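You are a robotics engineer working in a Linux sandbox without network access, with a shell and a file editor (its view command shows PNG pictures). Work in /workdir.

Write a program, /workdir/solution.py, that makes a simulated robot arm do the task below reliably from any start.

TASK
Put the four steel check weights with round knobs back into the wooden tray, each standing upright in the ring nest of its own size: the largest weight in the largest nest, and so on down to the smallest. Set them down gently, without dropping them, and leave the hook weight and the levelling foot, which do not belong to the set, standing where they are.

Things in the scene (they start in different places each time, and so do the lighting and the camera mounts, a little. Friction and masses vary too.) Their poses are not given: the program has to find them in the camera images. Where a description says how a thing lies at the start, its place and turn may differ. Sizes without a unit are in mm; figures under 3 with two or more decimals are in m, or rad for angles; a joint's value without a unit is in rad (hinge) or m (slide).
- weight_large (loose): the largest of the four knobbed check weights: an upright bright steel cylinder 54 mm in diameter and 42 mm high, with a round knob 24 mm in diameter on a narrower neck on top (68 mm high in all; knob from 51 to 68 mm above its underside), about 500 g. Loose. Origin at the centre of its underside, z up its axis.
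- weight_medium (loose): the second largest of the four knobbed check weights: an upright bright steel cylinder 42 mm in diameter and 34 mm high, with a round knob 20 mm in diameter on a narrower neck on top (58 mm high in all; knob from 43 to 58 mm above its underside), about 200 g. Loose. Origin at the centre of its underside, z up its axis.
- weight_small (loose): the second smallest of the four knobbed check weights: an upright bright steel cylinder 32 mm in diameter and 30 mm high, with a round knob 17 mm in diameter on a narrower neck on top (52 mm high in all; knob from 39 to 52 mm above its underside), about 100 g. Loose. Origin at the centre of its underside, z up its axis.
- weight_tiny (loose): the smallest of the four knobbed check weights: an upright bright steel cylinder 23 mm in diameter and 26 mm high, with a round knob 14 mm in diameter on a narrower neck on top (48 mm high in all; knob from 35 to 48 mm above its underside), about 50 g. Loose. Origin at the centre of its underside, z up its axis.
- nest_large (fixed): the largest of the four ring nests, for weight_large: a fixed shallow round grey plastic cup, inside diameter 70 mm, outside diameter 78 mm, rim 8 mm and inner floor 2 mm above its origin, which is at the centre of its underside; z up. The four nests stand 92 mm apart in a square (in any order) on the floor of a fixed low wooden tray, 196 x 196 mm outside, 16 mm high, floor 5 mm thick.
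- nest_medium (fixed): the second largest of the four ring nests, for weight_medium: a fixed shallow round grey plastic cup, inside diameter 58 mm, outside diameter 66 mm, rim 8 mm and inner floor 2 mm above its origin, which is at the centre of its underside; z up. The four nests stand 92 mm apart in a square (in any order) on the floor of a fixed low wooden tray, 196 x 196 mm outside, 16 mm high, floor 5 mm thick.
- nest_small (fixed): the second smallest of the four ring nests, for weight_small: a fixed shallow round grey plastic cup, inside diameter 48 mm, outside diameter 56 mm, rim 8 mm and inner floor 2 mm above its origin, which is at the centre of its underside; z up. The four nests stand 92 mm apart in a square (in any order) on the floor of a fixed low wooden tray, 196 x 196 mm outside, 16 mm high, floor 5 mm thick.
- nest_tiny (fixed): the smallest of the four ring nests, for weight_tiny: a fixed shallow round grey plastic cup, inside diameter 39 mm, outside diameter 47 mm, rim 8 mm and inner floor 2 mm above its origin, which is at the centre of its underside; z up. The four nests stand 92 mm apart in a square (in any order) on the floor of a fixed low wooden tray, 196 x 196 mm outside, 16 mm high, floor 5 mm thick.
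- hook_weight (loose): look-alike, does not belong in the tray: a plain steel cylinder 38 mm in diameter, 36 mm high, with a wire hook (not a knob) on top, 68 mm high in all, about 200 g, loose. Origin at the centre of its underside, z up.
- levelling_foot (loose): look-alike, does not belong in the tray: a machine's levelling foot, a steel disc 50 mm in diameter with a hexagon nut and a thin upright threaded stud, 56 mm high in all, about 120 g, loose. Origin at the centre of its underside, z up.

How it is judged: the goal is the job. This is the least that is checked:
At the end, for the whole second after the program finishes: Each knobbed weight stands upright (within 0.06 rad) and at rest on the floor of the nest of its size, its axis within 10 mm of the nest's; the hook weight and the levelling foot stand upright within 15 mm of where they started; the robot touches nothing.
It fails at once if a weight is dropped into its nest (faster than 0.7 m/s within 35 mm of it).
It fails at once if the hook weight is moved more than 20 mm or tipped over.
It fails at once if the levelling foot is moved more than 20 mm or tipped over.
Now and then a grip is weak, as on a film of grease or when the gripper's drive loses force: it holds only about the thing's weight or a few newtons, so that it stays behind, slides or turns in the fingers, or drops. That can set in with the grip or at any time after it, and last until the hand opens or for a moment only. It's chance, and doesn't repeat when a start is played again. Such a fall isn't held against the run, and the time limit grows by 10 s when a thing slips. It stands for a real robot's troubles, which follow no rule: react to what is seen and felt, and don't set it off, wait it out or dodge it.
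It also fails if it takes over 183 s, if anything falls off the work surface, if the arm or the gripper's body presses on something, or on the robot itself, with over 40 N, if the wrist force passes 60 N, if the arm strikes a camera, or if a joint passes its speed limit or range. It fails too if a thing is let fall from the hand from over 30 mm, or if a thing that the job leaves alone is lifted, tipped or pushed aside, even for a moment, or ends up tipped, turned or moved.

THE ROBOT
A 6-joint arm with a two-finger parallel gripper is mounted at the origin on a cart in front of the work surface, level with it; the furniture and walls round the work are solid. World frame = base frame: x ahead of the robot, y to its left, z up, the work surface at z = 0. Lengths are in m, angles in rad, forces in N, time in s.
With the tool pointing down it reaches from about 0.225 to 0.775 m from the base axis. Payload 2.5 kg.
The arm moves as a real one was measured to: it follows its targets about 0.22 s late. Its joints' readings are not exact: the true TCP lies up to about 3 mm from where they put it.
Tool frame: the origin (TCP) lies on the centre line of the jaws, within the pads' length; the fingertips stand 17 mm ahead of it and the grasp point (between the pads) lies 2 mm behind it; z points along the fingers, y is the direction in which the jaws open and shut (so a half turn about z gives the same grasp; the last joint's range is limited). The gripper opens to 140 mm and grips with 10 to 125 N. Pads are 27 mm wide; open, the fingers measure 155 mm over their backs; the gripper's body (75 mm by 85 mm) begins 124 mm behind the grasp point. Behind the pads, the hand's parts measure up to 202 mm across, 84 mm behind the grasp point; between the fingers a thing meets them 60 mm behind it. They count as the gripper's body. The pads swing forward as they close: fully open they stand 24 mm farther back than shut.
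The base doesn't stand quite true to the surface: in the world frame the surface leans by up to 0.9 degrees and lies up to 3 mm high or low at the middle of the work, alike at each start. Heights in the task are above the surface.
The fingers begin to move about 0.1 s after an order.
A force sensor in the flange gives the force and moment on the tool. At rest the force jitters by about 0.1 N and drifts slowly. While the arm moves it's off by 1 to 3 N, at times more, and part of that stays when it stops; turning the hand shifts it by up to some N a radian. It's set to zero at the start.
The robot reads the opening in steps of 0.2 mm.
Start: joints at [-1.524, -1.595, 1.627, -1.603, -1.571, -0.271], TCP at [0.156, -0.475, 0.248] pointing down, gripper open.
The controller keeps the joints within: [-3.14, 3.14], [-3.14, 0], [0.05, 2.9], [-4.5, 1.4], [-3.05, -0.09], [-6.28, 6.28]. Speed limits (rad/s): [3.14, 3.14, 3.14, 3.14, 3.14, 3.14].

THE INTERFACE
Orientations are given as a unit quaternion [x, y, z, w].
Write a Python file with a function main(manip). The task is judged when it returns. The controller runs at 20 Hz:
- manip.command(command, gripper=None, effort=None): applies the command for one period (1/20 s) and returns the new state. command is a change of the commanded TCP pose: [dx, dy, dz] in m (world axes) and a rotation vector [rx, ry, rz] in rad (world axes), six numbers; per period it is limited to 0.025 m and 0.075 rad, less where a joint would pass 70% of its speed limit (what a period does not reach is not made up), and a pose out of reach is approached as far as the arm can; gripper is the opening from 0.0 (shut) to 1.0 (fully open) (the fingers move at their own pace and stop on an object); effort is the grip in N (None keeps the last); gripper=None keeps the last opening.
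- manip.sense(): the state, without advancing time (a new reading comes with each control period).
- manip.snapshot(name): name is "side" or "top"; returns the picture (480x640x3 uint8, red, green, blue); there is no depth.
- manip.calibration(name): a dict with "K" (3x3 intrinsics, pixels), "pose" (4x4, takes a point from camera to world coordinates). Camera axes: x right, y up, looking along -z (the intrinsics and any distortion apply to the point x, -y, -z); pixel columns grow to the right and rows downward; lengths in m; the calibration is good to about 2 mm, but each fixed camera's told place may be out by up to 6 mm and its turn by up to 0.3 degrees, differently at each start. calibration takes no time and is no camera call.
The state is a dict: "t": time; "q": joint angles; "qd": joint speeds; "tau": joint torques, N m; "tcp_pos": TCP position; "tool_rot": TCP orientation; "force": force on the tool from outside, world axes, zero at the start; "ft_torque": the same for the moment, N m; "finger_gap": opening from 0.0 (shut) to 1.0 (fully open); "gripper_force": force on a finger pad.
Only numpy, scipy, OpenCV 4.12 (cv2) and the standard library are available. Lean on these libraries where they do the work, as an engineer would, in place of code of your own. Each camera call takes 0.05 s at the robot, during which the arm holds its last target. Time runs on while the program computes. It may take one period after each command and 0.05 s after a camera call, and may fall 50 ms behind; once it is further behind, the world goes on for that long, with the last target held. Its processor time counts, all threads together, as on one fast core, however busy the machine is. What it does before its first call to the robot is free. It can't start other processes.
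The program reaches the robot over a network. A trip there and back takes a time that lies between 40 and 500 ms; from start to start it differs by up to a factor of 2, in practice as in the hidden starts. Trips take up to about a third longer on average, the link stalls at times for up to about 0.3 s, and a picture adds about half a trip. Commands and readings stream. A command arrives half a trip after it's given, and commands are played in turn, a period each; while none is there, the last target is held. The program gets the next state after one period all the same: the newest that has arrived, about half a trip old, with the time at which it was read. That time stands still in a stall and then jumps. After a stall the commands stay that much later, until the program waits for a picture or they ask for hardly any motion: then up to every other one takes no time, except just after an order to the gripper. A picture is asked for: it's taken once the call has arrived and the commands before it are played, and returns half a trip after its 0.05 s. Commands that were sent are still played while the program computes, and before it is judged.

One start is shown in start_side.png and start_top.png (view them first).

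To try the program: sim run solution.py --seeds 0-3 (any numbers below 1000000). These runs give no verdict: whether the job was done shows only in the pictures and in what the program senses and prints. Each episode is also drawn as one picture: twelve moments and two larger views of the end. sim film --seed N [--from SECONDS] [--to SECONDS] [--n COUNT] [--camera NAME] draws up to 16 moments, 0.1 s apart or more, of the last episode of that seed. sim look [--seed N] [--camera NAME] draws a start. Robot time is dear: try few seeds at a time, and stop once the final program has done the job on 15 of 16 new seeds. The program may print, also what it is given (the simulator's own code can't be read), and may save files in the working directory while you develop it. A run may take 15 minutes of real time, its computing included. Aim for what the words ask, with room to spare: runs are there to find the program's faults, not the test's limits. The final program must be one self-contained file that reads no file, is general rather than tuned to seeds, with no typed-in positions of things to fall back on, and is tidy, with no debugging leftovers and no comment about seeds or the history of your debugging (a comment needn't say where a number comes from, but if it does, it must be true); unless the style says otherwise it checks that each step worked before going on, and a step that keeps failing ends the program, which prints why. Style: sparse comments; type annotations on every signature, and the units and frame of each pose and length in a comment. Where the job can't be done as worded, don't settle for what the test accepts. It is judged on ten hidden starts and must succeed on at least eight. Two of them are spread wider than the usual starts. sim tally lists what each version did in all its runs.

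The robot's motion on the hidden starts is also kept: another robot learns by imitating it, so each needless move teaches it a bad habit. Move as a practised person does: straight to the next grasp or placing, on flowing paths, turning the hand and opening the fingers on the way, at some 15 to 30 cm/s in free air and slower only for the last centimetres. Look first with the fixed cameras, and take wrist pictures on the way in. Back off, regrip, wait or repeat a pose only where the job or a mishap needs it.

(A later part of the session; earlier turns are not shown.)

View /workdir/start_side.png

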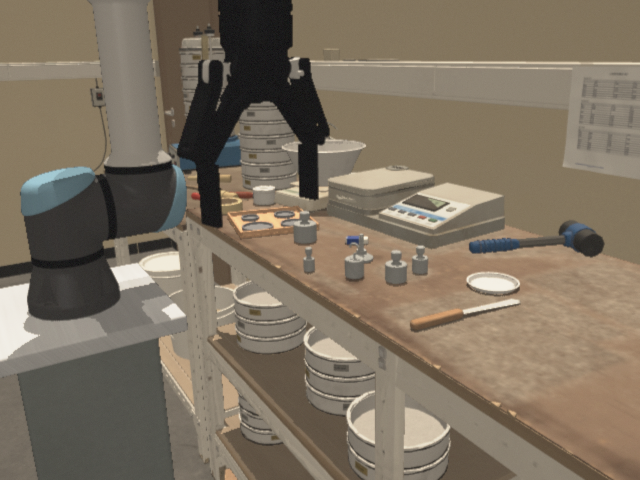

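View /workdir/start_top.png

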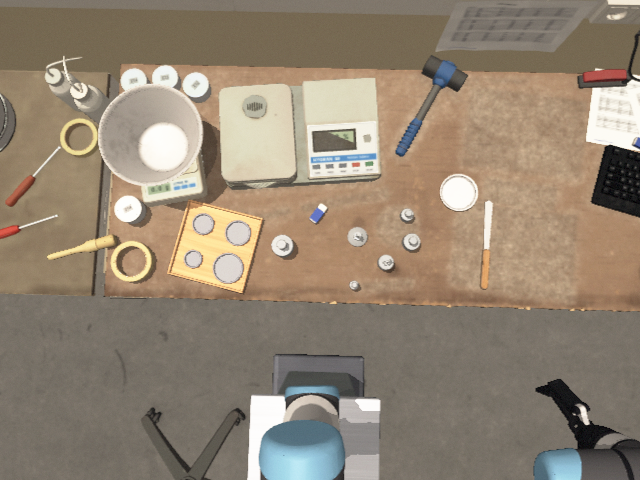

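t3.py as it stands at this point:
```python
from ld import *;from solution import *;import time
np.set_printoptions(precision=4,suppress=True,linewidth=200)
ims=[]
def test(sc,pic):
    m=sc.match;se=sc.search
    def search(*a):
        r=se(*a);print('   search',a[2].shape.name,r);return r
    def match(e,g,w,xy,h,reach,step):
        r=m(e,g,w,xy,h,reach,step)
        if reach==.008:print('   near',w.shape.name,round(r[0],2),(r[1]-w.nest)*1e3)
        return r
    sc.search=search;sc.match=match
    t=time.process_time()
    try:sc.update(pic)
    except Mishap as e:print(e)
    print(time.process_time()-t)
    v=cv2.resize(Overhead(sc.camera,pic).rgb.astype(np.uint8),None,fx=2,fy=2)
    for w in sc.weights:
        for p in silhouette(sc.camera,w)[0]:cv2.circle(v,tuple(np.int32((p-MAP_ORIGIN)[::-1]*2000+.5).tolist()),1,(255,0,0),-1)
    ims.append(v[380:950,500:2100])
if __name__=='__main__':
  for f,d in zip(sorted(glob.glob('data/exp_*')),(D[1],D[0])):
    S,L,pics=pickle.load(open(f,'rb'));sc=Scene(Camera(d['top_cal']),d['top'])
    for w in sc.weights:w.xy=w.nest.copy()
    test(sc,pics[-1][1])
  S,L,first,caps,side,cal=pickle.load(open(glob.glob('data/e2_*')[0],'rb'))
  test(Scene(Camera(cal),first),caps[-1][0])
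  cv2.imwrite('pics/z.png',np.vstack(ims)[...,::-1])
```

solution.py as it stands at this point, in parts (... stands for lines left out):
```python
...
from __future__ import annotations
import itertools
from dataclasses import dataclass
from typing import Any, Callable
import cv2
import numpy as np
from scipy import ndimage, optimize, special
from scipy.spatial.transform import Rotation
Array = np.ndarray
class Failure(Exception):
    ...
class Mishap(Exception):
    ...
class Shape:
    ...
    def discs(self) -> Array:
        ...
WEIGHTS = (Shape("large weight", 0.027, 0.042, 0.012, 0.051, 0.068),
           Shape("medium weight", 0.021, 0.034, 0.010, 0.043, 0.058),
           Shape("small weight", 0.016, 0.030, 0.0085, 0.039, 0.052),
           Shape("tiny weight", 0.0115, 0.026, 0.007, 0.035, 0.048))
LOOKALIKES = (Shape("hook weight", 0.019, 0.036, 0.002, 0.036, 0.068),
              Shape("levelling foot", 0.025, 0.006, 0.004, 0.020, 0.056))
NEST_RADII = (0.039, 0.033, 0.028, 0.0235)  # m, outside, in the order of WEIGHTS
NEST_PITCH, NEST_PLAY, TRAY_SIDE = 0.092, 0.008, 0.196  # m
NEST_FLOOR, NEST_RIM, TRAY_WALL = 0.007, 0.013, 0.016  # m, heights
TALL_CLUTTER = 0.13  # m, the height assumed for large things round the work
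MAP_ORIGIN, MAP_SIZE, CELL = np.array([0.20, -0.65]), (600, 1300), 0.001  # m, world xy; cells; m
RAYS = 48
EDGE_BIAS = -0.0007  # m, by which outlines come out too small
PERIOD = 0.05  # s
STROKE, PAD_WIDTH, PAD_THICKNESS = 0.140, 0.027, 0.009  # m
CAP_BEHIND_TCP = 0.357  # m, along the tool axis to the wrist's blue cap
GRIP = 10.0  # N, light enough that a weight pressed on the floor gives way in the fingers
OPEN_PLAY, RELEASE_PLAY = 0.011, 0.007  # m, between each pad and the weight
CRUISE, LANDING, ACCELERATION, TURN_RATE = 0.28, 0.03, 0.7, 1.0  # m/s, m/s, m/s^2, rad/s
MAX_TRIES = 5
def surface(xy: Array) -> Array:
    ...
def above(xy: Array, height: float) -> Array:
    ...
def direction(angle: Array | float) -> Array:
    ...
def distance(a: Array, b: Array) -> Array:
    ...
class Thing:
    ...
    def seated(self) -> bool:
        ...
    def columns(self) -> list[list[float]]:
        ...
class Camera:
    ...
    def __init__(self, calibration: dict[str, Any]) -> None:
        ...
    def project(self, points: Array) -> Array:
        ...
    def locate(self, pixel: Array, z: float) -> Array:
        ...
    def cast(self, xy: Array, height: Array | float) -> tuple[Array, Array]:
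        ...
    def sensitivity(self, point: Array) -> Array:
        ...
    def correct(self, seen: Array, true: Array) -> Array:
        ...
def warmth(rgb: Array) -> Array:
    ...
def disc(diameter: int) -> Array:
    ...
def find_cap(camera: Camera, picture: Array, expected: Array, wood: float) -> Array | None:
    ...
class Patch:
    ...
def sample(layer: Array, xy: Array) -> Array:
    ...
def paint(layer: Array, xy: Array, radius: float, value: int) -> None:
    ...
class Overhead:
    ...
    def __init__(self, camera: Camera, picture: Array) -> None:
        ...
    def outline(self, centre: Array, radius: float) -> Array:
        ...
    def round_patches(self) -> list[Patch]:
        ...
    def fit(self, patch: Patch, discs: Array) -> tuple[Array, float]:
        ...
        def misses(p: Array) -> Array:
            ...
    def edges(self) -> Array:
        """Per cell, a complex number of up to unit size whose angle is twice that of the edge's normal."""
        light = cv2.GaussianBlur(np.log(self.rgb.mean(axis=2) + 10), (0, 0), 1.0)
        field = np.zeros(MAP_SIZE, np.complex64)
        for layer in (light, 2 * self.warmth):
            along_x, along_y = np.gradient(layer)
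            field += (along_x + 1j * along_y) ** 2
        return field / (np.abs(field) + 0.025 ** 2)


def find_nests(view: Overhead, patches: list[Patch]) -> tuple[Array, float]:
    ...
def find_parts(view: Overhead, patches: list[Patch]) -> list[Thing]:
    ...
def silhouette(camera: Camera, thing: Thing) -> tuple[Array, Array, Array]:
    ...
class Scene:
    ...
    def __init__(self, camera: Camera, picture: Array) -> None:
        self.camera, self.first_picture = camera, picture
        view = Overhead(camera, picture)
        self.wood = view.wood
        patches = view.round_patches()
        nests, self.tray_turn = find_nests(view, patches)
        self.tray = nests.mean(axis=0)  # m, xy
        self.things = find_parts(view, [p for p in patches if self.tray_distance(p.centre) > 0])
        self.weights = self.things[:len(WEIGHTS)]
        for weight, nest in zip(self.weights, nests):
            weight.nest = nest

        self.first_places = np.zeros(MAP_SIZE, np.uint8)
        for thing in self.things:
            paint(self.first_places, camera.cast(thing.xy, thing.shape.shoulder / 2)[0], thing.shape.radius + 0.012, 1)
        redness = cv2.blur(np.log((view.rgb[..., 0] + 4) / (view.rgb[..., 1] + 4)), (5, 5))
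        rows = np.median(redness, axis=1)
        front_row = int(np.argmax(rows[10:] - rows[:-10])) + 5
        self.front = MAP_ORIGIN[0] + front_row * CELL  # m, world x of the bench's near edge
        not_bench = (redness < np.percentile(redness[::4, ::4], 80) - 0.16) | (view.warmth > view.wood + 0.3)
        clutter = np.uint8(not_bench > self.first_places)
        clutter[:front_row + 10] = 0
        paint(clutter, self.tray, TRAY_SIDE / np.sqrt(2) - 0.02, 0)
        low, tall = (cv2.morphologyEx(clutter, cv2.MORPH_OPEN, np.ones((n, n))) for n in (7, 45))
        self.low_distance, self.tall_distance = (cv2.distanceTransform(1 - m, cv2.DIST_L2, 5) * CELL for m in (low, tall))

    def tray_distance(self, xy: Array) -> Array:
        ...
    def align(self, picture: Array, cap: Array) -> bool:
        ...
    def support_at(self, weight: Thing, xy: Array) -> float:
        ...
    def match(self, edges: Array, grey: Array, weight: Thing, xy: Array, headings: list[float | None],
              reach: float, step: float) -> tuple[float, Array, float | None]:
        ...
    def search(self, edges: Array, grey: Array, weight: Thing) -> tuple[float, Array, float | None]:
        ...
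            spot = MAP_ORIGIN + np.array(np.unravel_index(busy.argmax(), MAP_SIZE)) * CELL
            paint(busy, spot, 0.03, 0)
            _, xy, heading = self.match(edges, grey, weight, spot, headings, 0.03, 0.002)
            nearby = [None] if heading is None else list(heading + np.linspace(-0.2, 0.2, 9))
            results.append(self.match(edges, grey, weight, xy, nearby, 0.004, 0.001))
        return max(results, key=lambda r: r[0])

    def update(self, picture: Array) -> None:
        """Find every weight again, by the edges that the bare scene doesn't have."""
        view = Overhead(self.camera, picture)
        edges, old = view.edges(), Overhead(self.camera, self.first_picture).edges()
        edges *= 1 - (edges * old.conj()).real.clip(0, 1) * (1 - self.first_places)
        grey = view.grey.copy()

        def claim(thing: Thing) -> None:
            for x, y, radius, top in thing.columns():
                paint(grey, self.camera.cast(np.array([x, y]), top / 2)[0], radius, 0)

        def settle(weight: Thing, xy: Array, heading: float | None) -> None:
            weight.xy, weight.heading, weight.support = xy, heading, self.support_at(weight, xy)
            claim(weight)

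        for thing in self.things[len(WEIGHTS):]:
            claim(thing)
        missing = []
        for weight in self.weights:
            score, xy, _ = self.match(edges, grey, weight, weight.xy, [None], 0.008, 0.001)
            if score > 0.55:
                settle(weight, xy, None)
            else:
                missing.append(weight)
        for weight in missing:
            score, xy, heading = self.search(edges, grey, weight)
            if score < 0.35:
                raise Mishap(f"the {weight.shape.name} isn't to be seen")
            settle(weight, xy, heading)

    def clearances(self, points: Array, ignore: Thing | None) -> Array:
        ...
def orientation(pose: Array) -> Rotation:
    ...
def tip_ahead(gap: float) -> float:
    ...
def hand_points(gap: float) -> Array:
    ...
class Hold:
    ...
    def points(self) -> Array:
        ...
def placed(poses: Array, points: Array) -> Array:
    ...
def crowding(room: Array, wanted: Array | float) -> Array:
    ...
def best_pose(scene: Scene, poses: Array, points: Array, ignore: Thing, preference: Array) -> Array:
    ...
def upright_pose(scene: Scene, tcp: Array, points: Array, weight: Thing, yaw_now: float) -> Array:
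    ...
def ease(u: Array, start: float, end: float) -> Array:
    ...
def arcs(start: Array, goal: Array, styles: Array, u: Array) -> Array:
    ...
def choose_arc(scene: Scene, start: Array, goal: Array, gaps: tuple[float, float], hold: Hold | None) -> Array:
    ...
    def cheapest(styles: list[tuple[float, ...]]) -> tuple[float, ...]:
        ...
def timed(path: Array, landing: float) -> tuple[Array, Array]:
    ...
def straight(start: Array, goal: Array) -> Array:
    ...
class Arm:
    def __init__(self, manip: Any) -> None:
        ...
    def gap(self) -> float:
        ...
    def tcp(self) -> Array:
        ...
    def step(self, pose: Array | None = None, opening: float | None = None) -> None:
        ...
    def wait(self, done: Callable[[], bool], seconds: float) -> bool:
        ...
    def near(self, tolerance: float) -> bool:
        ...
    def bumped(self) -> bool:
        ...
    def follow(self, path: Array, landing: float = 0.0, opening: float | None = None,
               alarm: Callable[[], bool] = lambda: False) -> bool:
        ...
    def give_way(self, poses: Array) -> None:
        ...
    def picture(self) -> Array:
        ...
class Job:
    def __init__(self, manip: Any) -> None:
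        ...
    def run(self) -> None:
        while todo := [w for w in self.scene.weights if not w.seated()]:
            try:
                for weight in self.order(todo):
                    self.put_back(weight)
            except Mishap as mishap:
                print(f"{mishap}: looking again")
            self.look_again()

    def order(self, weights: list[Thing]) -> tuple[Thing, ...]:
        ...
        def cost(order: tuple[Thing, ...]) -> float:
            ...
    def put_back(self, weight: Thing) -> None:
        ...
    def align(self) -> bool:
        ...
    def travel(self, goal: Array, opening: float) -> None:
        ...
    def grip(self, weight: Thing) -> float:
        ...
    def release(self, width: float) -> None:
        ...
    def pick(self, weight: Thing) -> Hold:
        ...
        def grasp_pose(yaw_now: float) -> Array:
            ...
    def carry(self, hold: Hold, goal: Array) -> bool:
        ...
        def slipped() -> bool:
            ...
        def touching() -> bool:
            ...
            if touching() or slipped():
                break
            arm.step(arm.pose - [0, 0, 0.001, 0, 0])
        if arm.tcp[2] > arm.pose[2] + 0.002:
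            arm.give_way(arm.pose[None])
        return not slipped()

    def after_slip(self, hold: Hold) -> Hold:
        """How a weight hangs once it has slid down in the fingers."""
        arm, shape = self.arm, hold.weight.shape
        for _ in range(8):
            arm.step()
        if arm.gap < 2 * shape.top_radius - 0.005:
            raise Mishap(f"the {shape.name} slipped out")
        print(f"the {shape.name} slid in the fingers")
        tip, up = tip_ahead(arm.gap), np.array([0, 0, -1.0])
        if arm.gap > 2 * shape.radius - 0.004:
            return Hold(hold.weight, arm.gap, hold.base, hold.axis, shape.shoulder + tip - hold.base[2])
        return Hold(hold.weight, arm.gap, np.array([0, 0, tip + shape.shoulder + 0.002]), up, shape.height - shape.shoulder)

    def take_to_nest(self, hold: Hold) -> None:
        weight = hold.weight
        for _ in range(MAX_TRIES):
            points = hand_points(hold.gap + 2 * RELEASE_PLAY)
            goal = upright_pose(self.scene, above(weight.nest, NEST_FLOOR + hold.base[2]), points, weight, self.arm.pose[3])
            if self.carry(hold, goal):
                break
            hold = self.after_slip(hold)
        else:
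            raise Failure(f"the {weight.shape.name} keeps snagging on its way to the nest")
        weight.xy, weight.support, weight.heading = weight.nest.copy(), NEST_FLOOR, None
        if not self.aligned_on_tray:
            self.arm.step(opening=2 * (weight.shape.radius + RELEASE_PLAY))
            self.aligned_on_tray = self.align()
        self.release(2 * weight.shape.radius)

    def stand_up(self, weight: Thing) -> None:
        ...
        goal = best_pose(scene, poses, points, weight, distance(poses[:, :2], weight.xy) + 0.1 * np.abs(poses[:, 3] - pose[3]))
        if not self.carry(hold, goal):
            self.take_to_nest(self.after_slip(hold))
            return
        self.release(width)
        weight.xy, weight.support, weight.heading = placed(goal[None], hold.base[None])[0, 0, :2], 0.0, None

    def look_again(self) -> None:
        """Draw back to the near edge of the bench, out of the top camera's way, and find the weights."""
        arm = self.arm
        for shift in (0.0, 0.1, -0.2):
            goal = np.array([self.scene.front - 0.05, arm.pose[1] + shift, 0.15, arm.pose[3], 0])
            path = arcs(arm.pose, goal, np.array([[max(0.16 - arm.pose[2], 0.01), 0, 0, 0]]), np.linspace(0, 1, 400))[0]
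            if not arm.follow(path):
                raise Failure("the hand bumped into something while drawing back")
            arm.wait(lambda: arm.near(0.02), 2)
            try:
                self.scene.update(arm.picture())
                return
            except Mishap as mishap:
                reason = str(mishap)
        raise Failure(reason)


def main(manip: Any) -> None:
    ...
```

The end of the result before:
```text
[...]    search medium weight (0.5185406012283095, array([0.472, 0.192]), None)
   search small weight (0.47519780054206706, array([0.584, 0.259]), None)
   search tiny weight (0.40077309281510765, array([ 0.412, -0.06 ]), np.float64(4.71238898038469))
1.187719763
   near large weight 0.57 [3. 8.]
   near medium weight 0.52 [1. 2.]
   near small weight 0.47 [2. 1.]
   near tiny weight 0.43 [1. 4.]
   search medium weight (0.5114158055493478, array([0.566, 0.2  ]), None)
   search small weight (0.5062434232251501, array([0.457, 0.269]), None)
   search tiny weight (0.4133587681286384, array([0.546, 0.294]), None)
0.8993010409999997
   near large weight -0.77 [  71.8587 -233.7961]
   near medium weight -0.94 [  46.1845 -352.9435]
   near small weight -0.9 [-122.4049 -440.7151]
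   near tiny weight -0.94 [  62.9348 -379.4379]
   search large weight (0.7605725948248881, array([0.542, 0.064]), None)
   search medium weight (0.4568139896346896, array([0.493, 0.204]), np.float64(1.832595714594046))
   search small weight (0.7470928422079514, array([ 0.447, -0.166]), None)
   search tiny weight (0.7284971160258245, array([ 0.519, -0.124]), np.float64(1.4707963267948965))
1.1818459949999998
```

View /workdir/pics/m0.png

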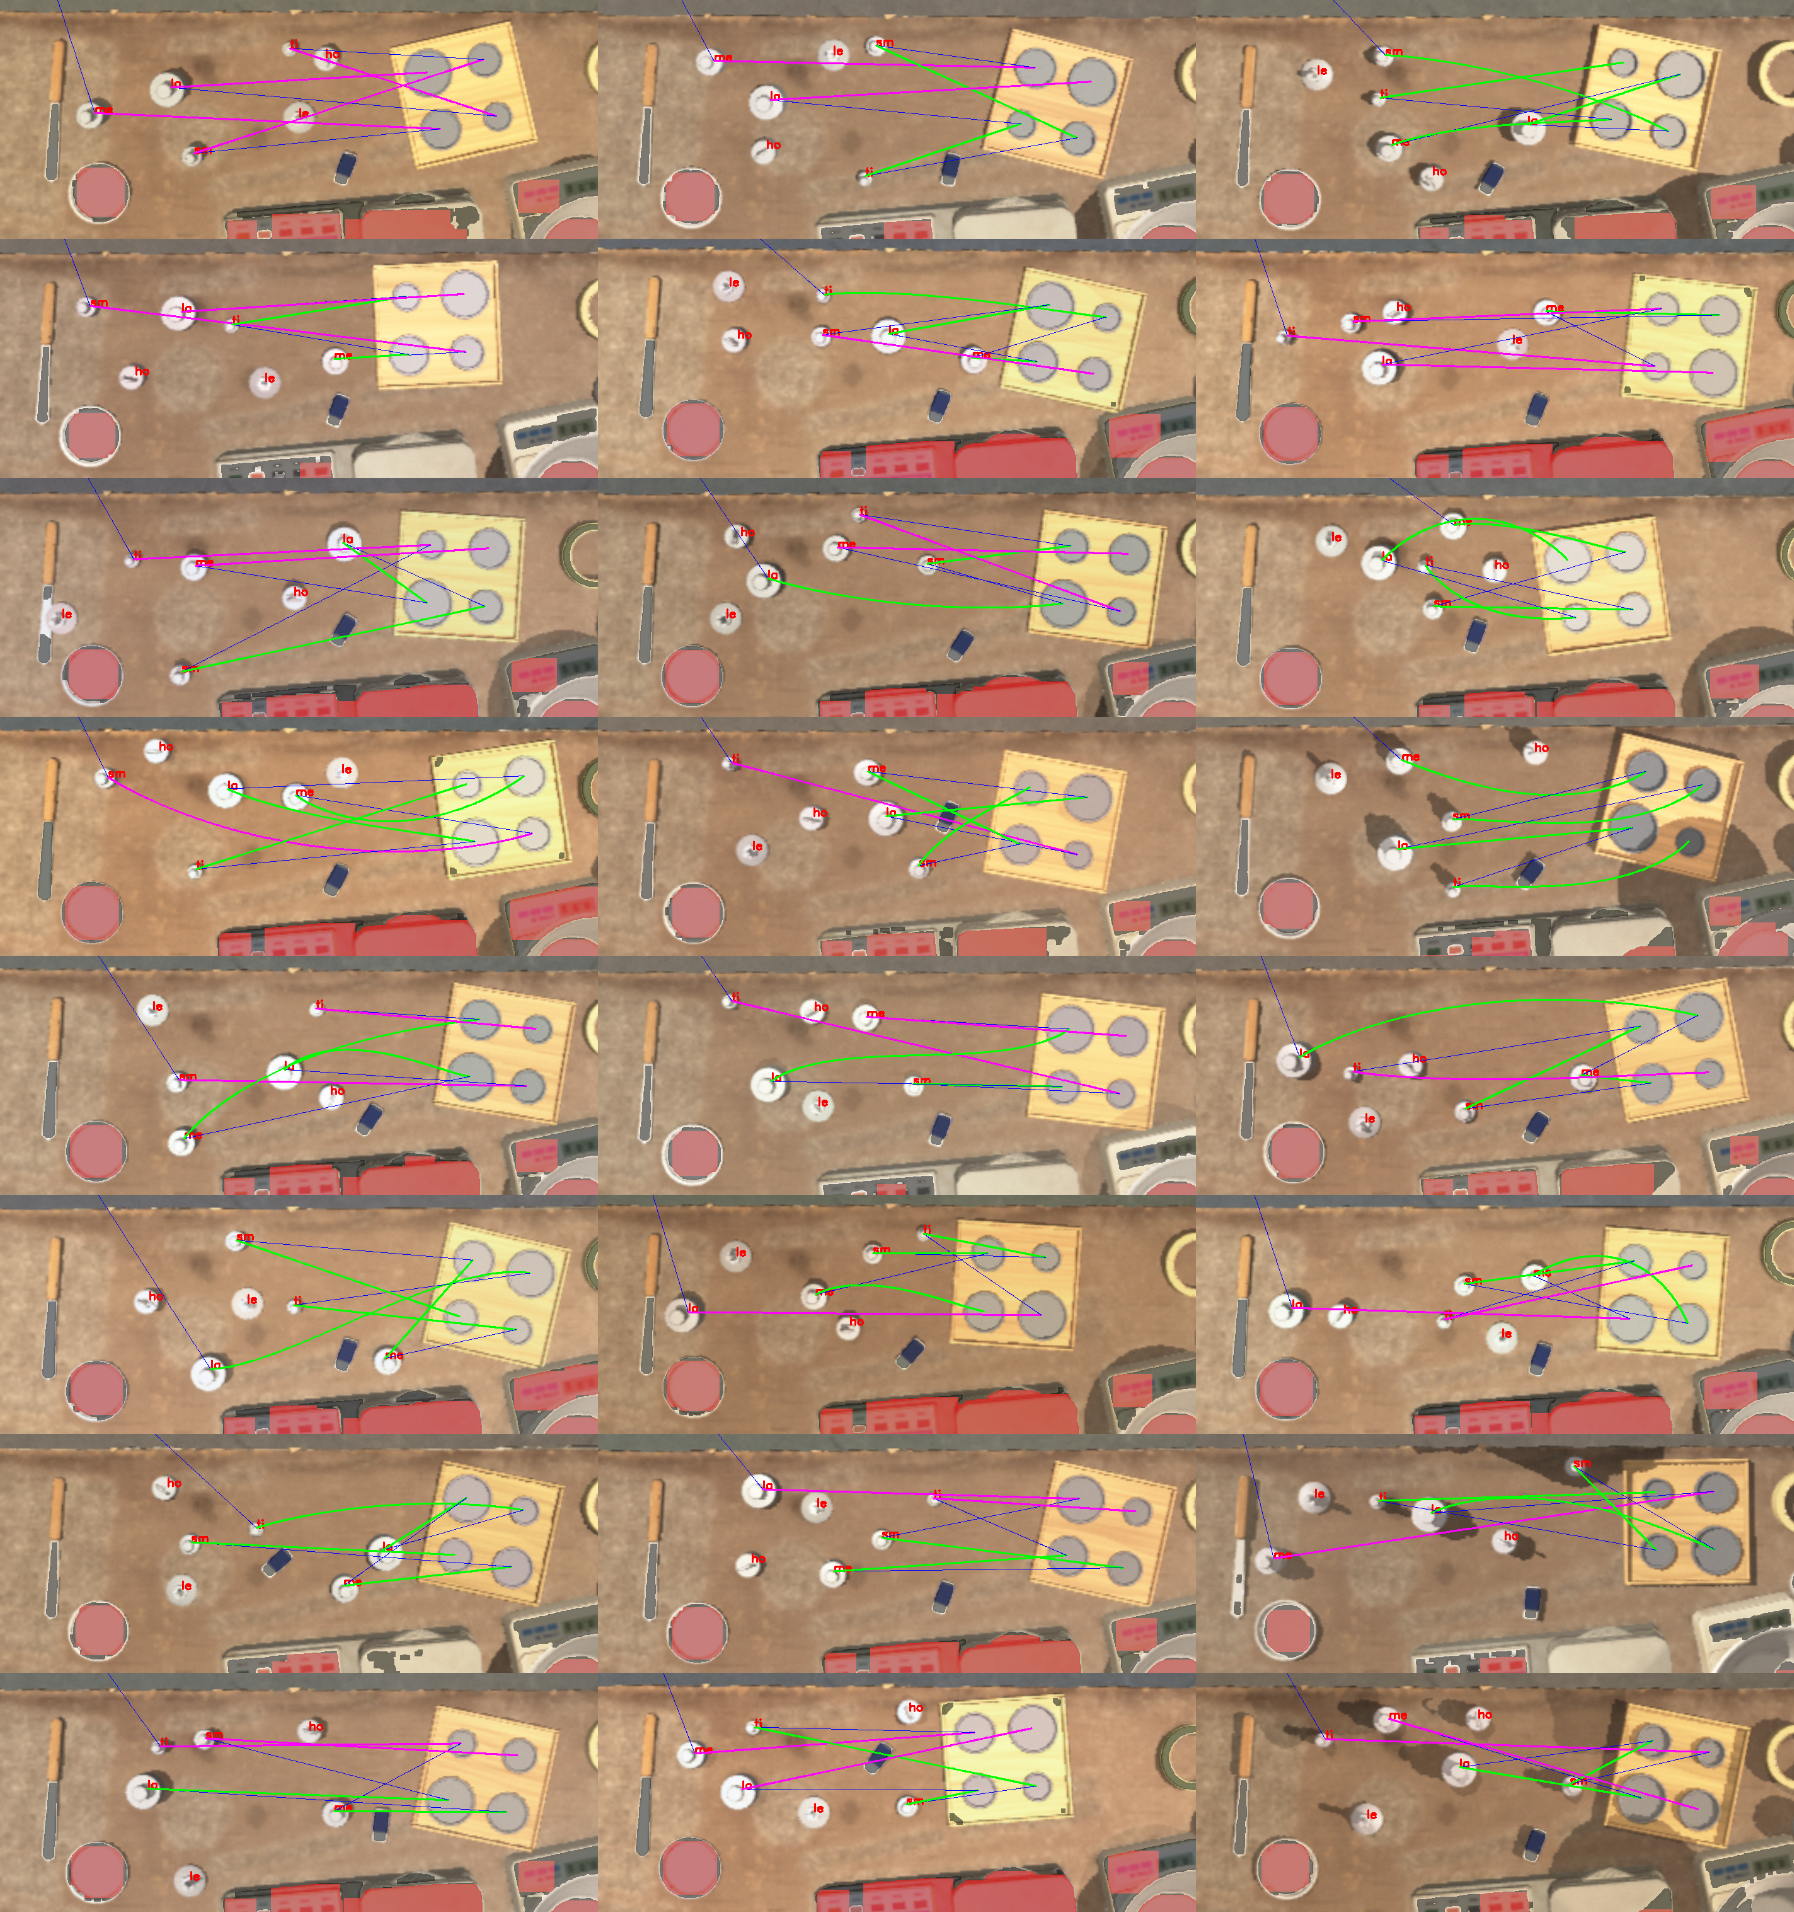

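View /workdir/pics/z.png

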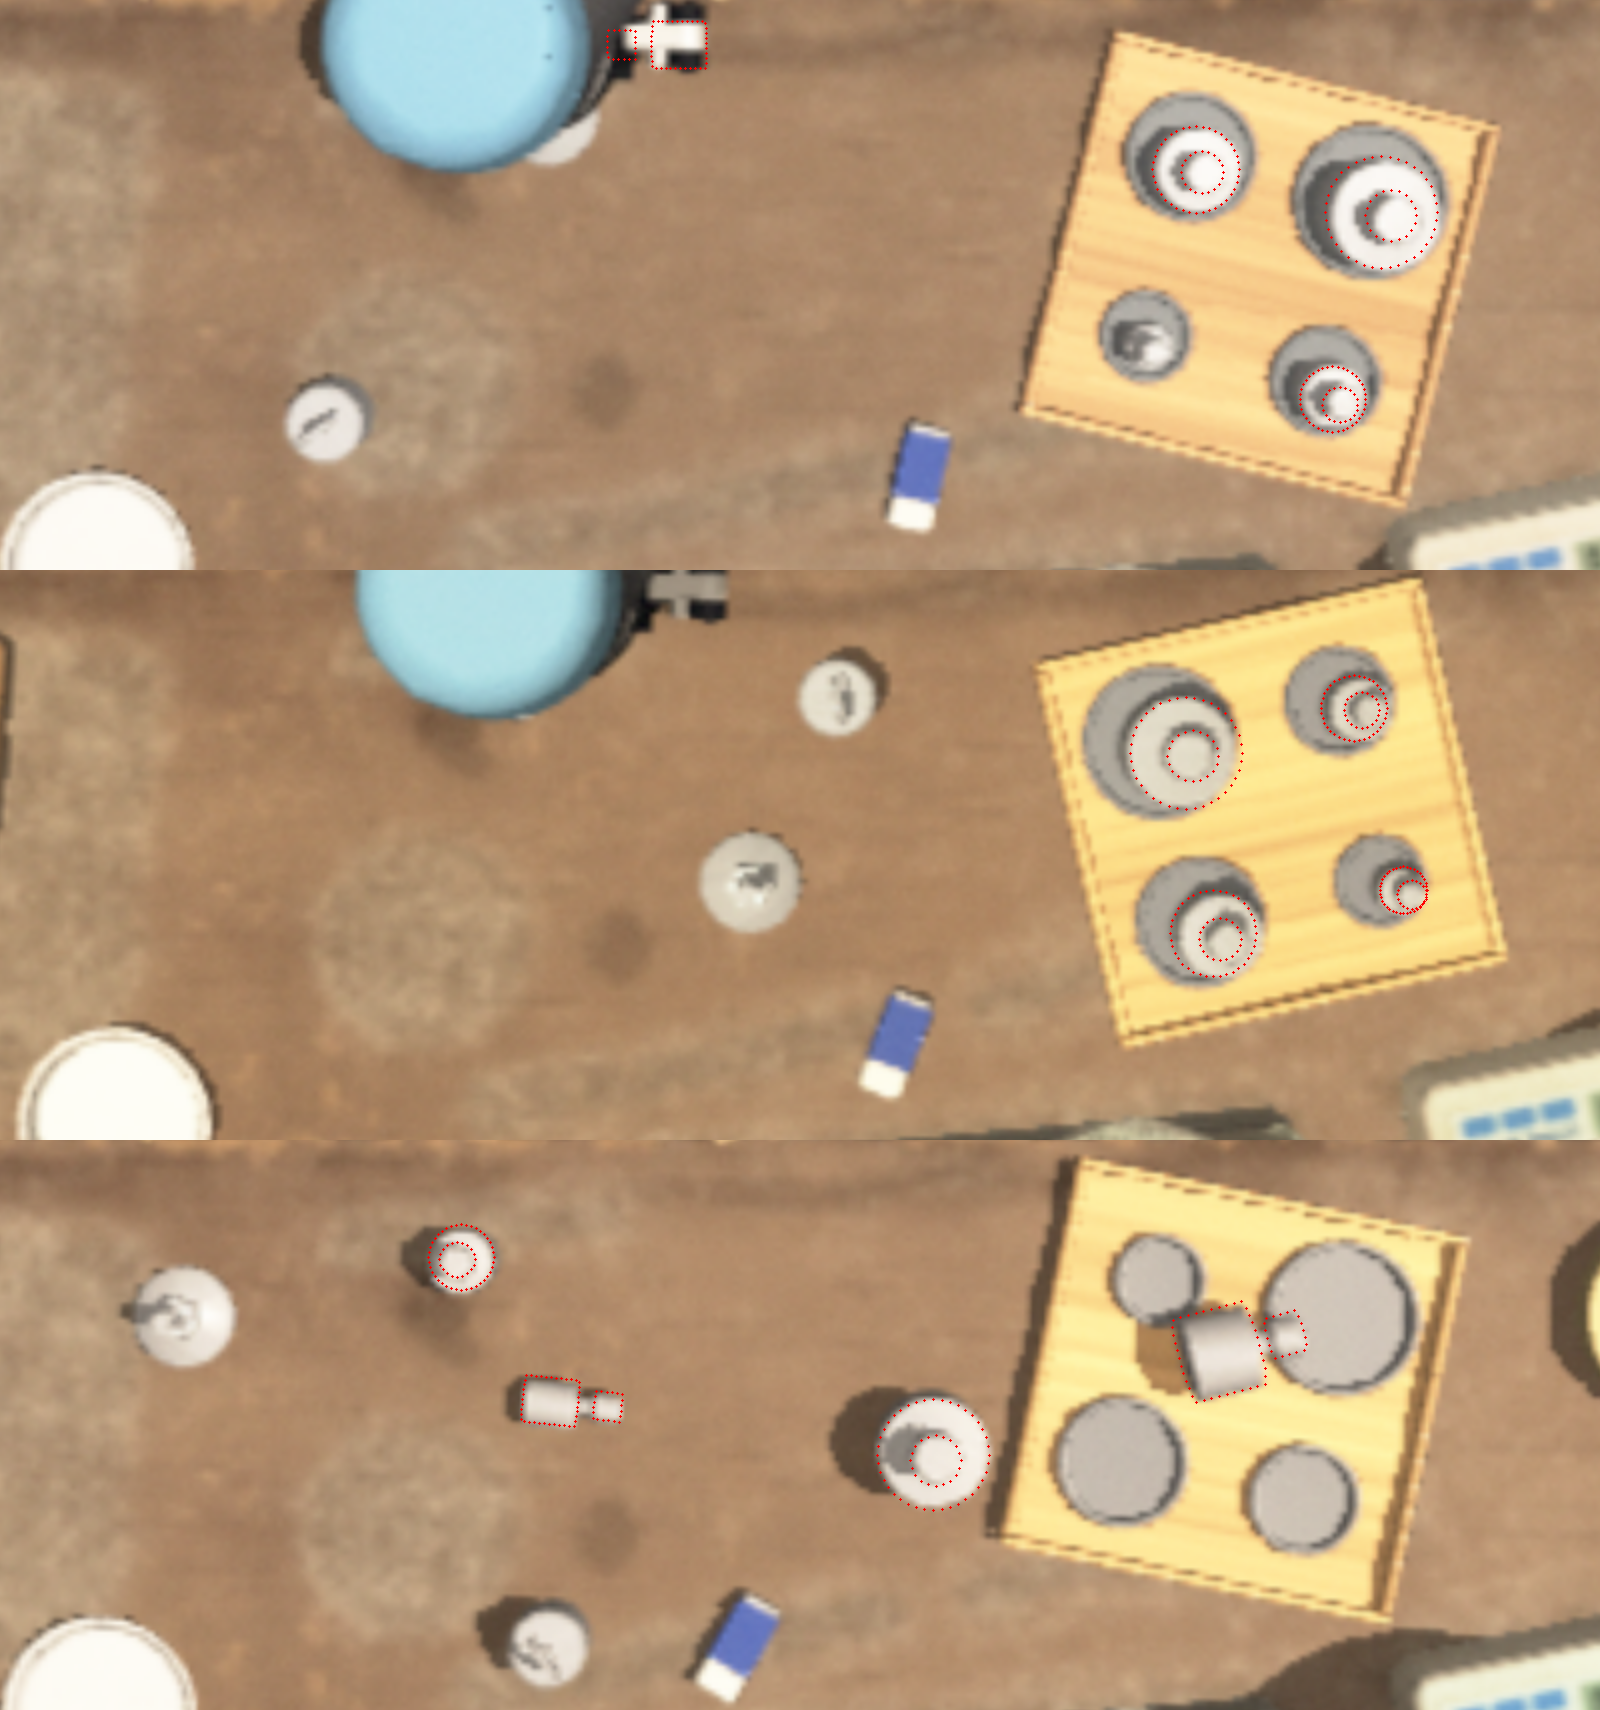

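```bash
cd /workdir; python3 - <<'E'
s=open('solution.py').read()
s=s.replace("80) - 0.16) |","80) - 0.125) |")
s=s.replace("""        paint(clutter, self.tray, TRAY_SIDE / np.sqrt(2) - 0.02, 0)
""","""        tray_corners = self.tray + direction(self.tray_turn + np.pi / 4 * np.arange(1, 8, 2)) * (TRAY_SIDE / np.sqrt(2) + 0.006)
        cv2.fillConvexPoly(clutter, np.int32((tray_corners - MAP_ORIGIN)[:, ::-1] / CELL), 0)
""")
s=s.replace("0.025 ** 2)","0.013 ** 2)").replace("edges *= 1 - (edges * old","edges *= 1 - 0.8 * (edges * old")
s=s.replace('''    def update(self, picture: Array) -> None:
        """Find every weight again, by the edges that the bare scene doesn't have."""''','''    def update(self, picture: Array, hand: Array) -> None:
        """Find every weight again, by the edges that the bare scene lacks; hand: the arm's world points (m)."""''')
s=s.replace("""        grey = view.grey.copy()
""","""        grey = view.grey.copy()
        for xy in self.camera.cast(hand[:, :2], hand[:, 2])[0]:
            paint(grey, xy, 0.02, 0)
""")
s=s.replace("self.scene.update(arm.picture())","self.scene.update(arm.picture(), placed(arm.pose[None], hand_points(arm.gap))[0])")
s=s.replace("if score > 0.55","if score > 0.42")
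open('solution.py','w').write(s)
E
sed -i 's/sc.update(pic)/sc.update(pic,placed(np.array([[.4,-.1,.2,0,0]]),hand_points(.04))[0])/' t3.py; python3 t3.py; python3 t2.py >/dev/null
cat > wrap.txt <<'E'

import pickle as _p, time as _t, traceback as _tb
_main=main
class _Log:
    def __init__(s,m): s.m=m;s.L=[];s.pics=[];s.ev=[];s.job=None
    def sense(s): return s.m.sense()
    def calibration(s,n): return s.m.calibration(n)
    def snapshot(s,n):
        p=s.m.snapshot(n);s.pics.append((p,s.m.sense()));return p
    def command(s,c,g=None,e=None):
        st=s.m.command(c,g,e);s.L.append(dict(st,c=c,g=g));return st
def _trace(cls,name,log):
    f=getattr(cls,name)
    def g(self,*a,**k):
        log.ev.append((name,len(log.L),log.m.sense()['t']));return f(self,*a,**k)
    setattr(cls,name,g)
def main(manip):
    np.set_printoptions(precision=1,suppress=True)
    log=_Log(manip)
    for n in ('pick','grip','carry','release','look_again','stand_up','after_slip'):_trace(Job,n,log)
    c=Camera.correct
    def cor(self,seen,true):print('cap',(true*1e3).round(),(true-seen)[:2]*1e3);return c(self,seen,true)
    Camera.correct=cor
    m=Scene.match;se=Scene.search
    def match(self,e,g,w,xy,h,reach,step):
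        r=m(self,e,g,w,xy,h,reach,step)
        if reach==.008:print('  near',w.shape.name,'%.2f'%r[0],(r[1]-w.nest)*1e3)
        return r
    def search(self,e,g,w):
        r=se(self,e,g,w);print('  search',w.shape.name,'%.2f'%r[0],r[1]*1e3,r[2]);return r
    Scene.match=match;Scene.search=search
    #HOOK
    try:_main(log)
    except Exception:print(_tb.format_exc())
    finally:
        fn='/workdir/data/run_%d.pkl'%_t.time_ns();print(fn)
        _p.dump((log.L,log.pics,log.ev,manip.calibration('top')),open(fn,'wb'))
E
cat solution.py wrap.txt > dev.py; sim run dev.py --seeds 0-3
```

```text
   near large weight 0.59 [ 2. -3.]
   near medium weight 0.6 [ 5. -3.]
   near small weight 0.53 [5. 0.]
   near tiny weight 0.41 [ 3. -2.]
   search tiny weight (0.4169762385504206, array([0.56 , 0.169]), None)
0.358018054
   near large weight 0.63 [3. 8.]
   near medium weight 0.61 [2. 2.]
   near small weight 0.53 [2. 1.]
   near tiny weight 0.49 [1. 4.]
0.05918718600000017
   near large weight -0.78 [  71.8587 -233.7961]
   near medium weight -0.87 [  33.1845 -346.9435]
   near small weight -0.94 [-122.4049 -449.7151]
   near tiny weight -0.86 [  62.9348 -379.4379]
   search large weight (0.7834089104027486, array([0.542, 0.063]), None)
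   search medium weight (0.480242590011555, array([0.493, 0.204]), np.float64(1.832595714594046))
   search small weight (0.4048403722656822, array([ 0.517, -0.125]), None)
   search tiny weight (0.18459932031213985, array([ 0.633, -0.027]), np.float64(5.809586531581287))
the tiny weight isn't to be seen
1.177469357
seed 0: ran (32.57 s, 0.92 s of it while the program computed)
  peaks (forces smoothed over 0.04 s; joint_speed as a share of its limit): {'wrist_N': 7.79, 'joint_speed': 0.22}
  printed:
    cap [ 456. -316.  461.] [0.2 2.3]
    cap [468. 196. 395.] [-2.8 -0.8]
      near large weight 0.57 [ 5. -1.]
      near medium weight 0.56 [1. 0.]
      near small weight 0.52 [-1. -2.]
      near tiny weight 0.41 [ 2. -1.]
      search tiny weight 0.40 [553. 173.] None
    all four weights stand in their nests
    /workdir/data/run_1799225275523048060.pkl
seed 1: ran (32.5 s, 0.49 s of it while the program computed)
  peaks (forces smoothed over 0.04 s; joint_speed as a share of its limit): {'wrist_N': 13.1, 'joint_speed': 0.46}
  printed:
    cap [ 538. -350.  462.] [ 7.6 -3.9]
    cap [572. 195. 396.] [-1.9 -1.3]
      near large weight 0.78 [-2. -5.]
      near medium weight 0.65 [0. 1.]
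      near small weight 0.62 [ 1. -3.]
      near tiny weight 0.59 [-1. -2.]
    all four weights stand in their nests
    /workdir/data/run_1799225275649311672.pkl
seed 2: stopped at 38.08 s: the force at the wrist passed 60 N (38.08 s, 2.17 s of it while the program computed)
  peaks (forces smoothed over 0.04 s; joint_speed as a share of its limit): {'wrist_N': 60.35, 'joint_speed': 0.22}
  printed:
    cap [ 447. -200.  463.] [0.3 1.9]
    cap [568. 251. 397.] [-4.6 -2.5]
    the medium weight slid in the fingers
      near large weight 0.57 [-4. -6.]
      near medium weight 0.52 [5. 1.]
      near small weight 0.39 [2. 3.]
      near tiny weight 0.33 [0. 2.]
      search small weight 0.39 [567. 253.] None
      search tiny weight 0.44 [456. 165.] None
    the fingers didn't get round the tiny weight: looking again
      near large weight 0.59 [-3. -5.]
      near medium weight 0.54 [1. 0.]
      near small weight 0.38 [2.  2.7]
      near tiny weight 0.35 [  2.1 -16.8]
      search small weight 0.37 [560. 238.] None
      search tiny weight 0.45 [456. 175.] None
    the fingers didn't get round the small weight: looking again
    /workdir/data/run_1799225287111918879.pkl
seed 3: ran (31.22 s, 0.52 s of it while the program computed)
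  peaks (forces smoothed over 0.04 s; joint_speed as a share of its limit): {'wrist_N': 57.15, 'joint_speed': 0.19}
  printed:
    cap [ 466. -357.  462.] [1.4 6.7]
    cap [541. 246. 397.] [-0.7 -1. ]
      near large weight 0.63 [-3. -6.]
      near medium weight 0.72 [-3. -2.]
      near small weight 0.59 [-1. -6.]
      near tiny weight 0.56 [-1. -4.]
    all four weights stand in their nests
    /workdir/data/run_1799225276932368916.pkl
seed 0 drawn, picture: /workdir/pics/film_32_0.png
seed 1 drawn, picture: /workdir/pics/film_32_1.png
seed 2 drawn, picture: /workdir/pics/film_32_2.png
seed 3 drawn, picture: /workdir/pics/film_32_3.png
4 run
```

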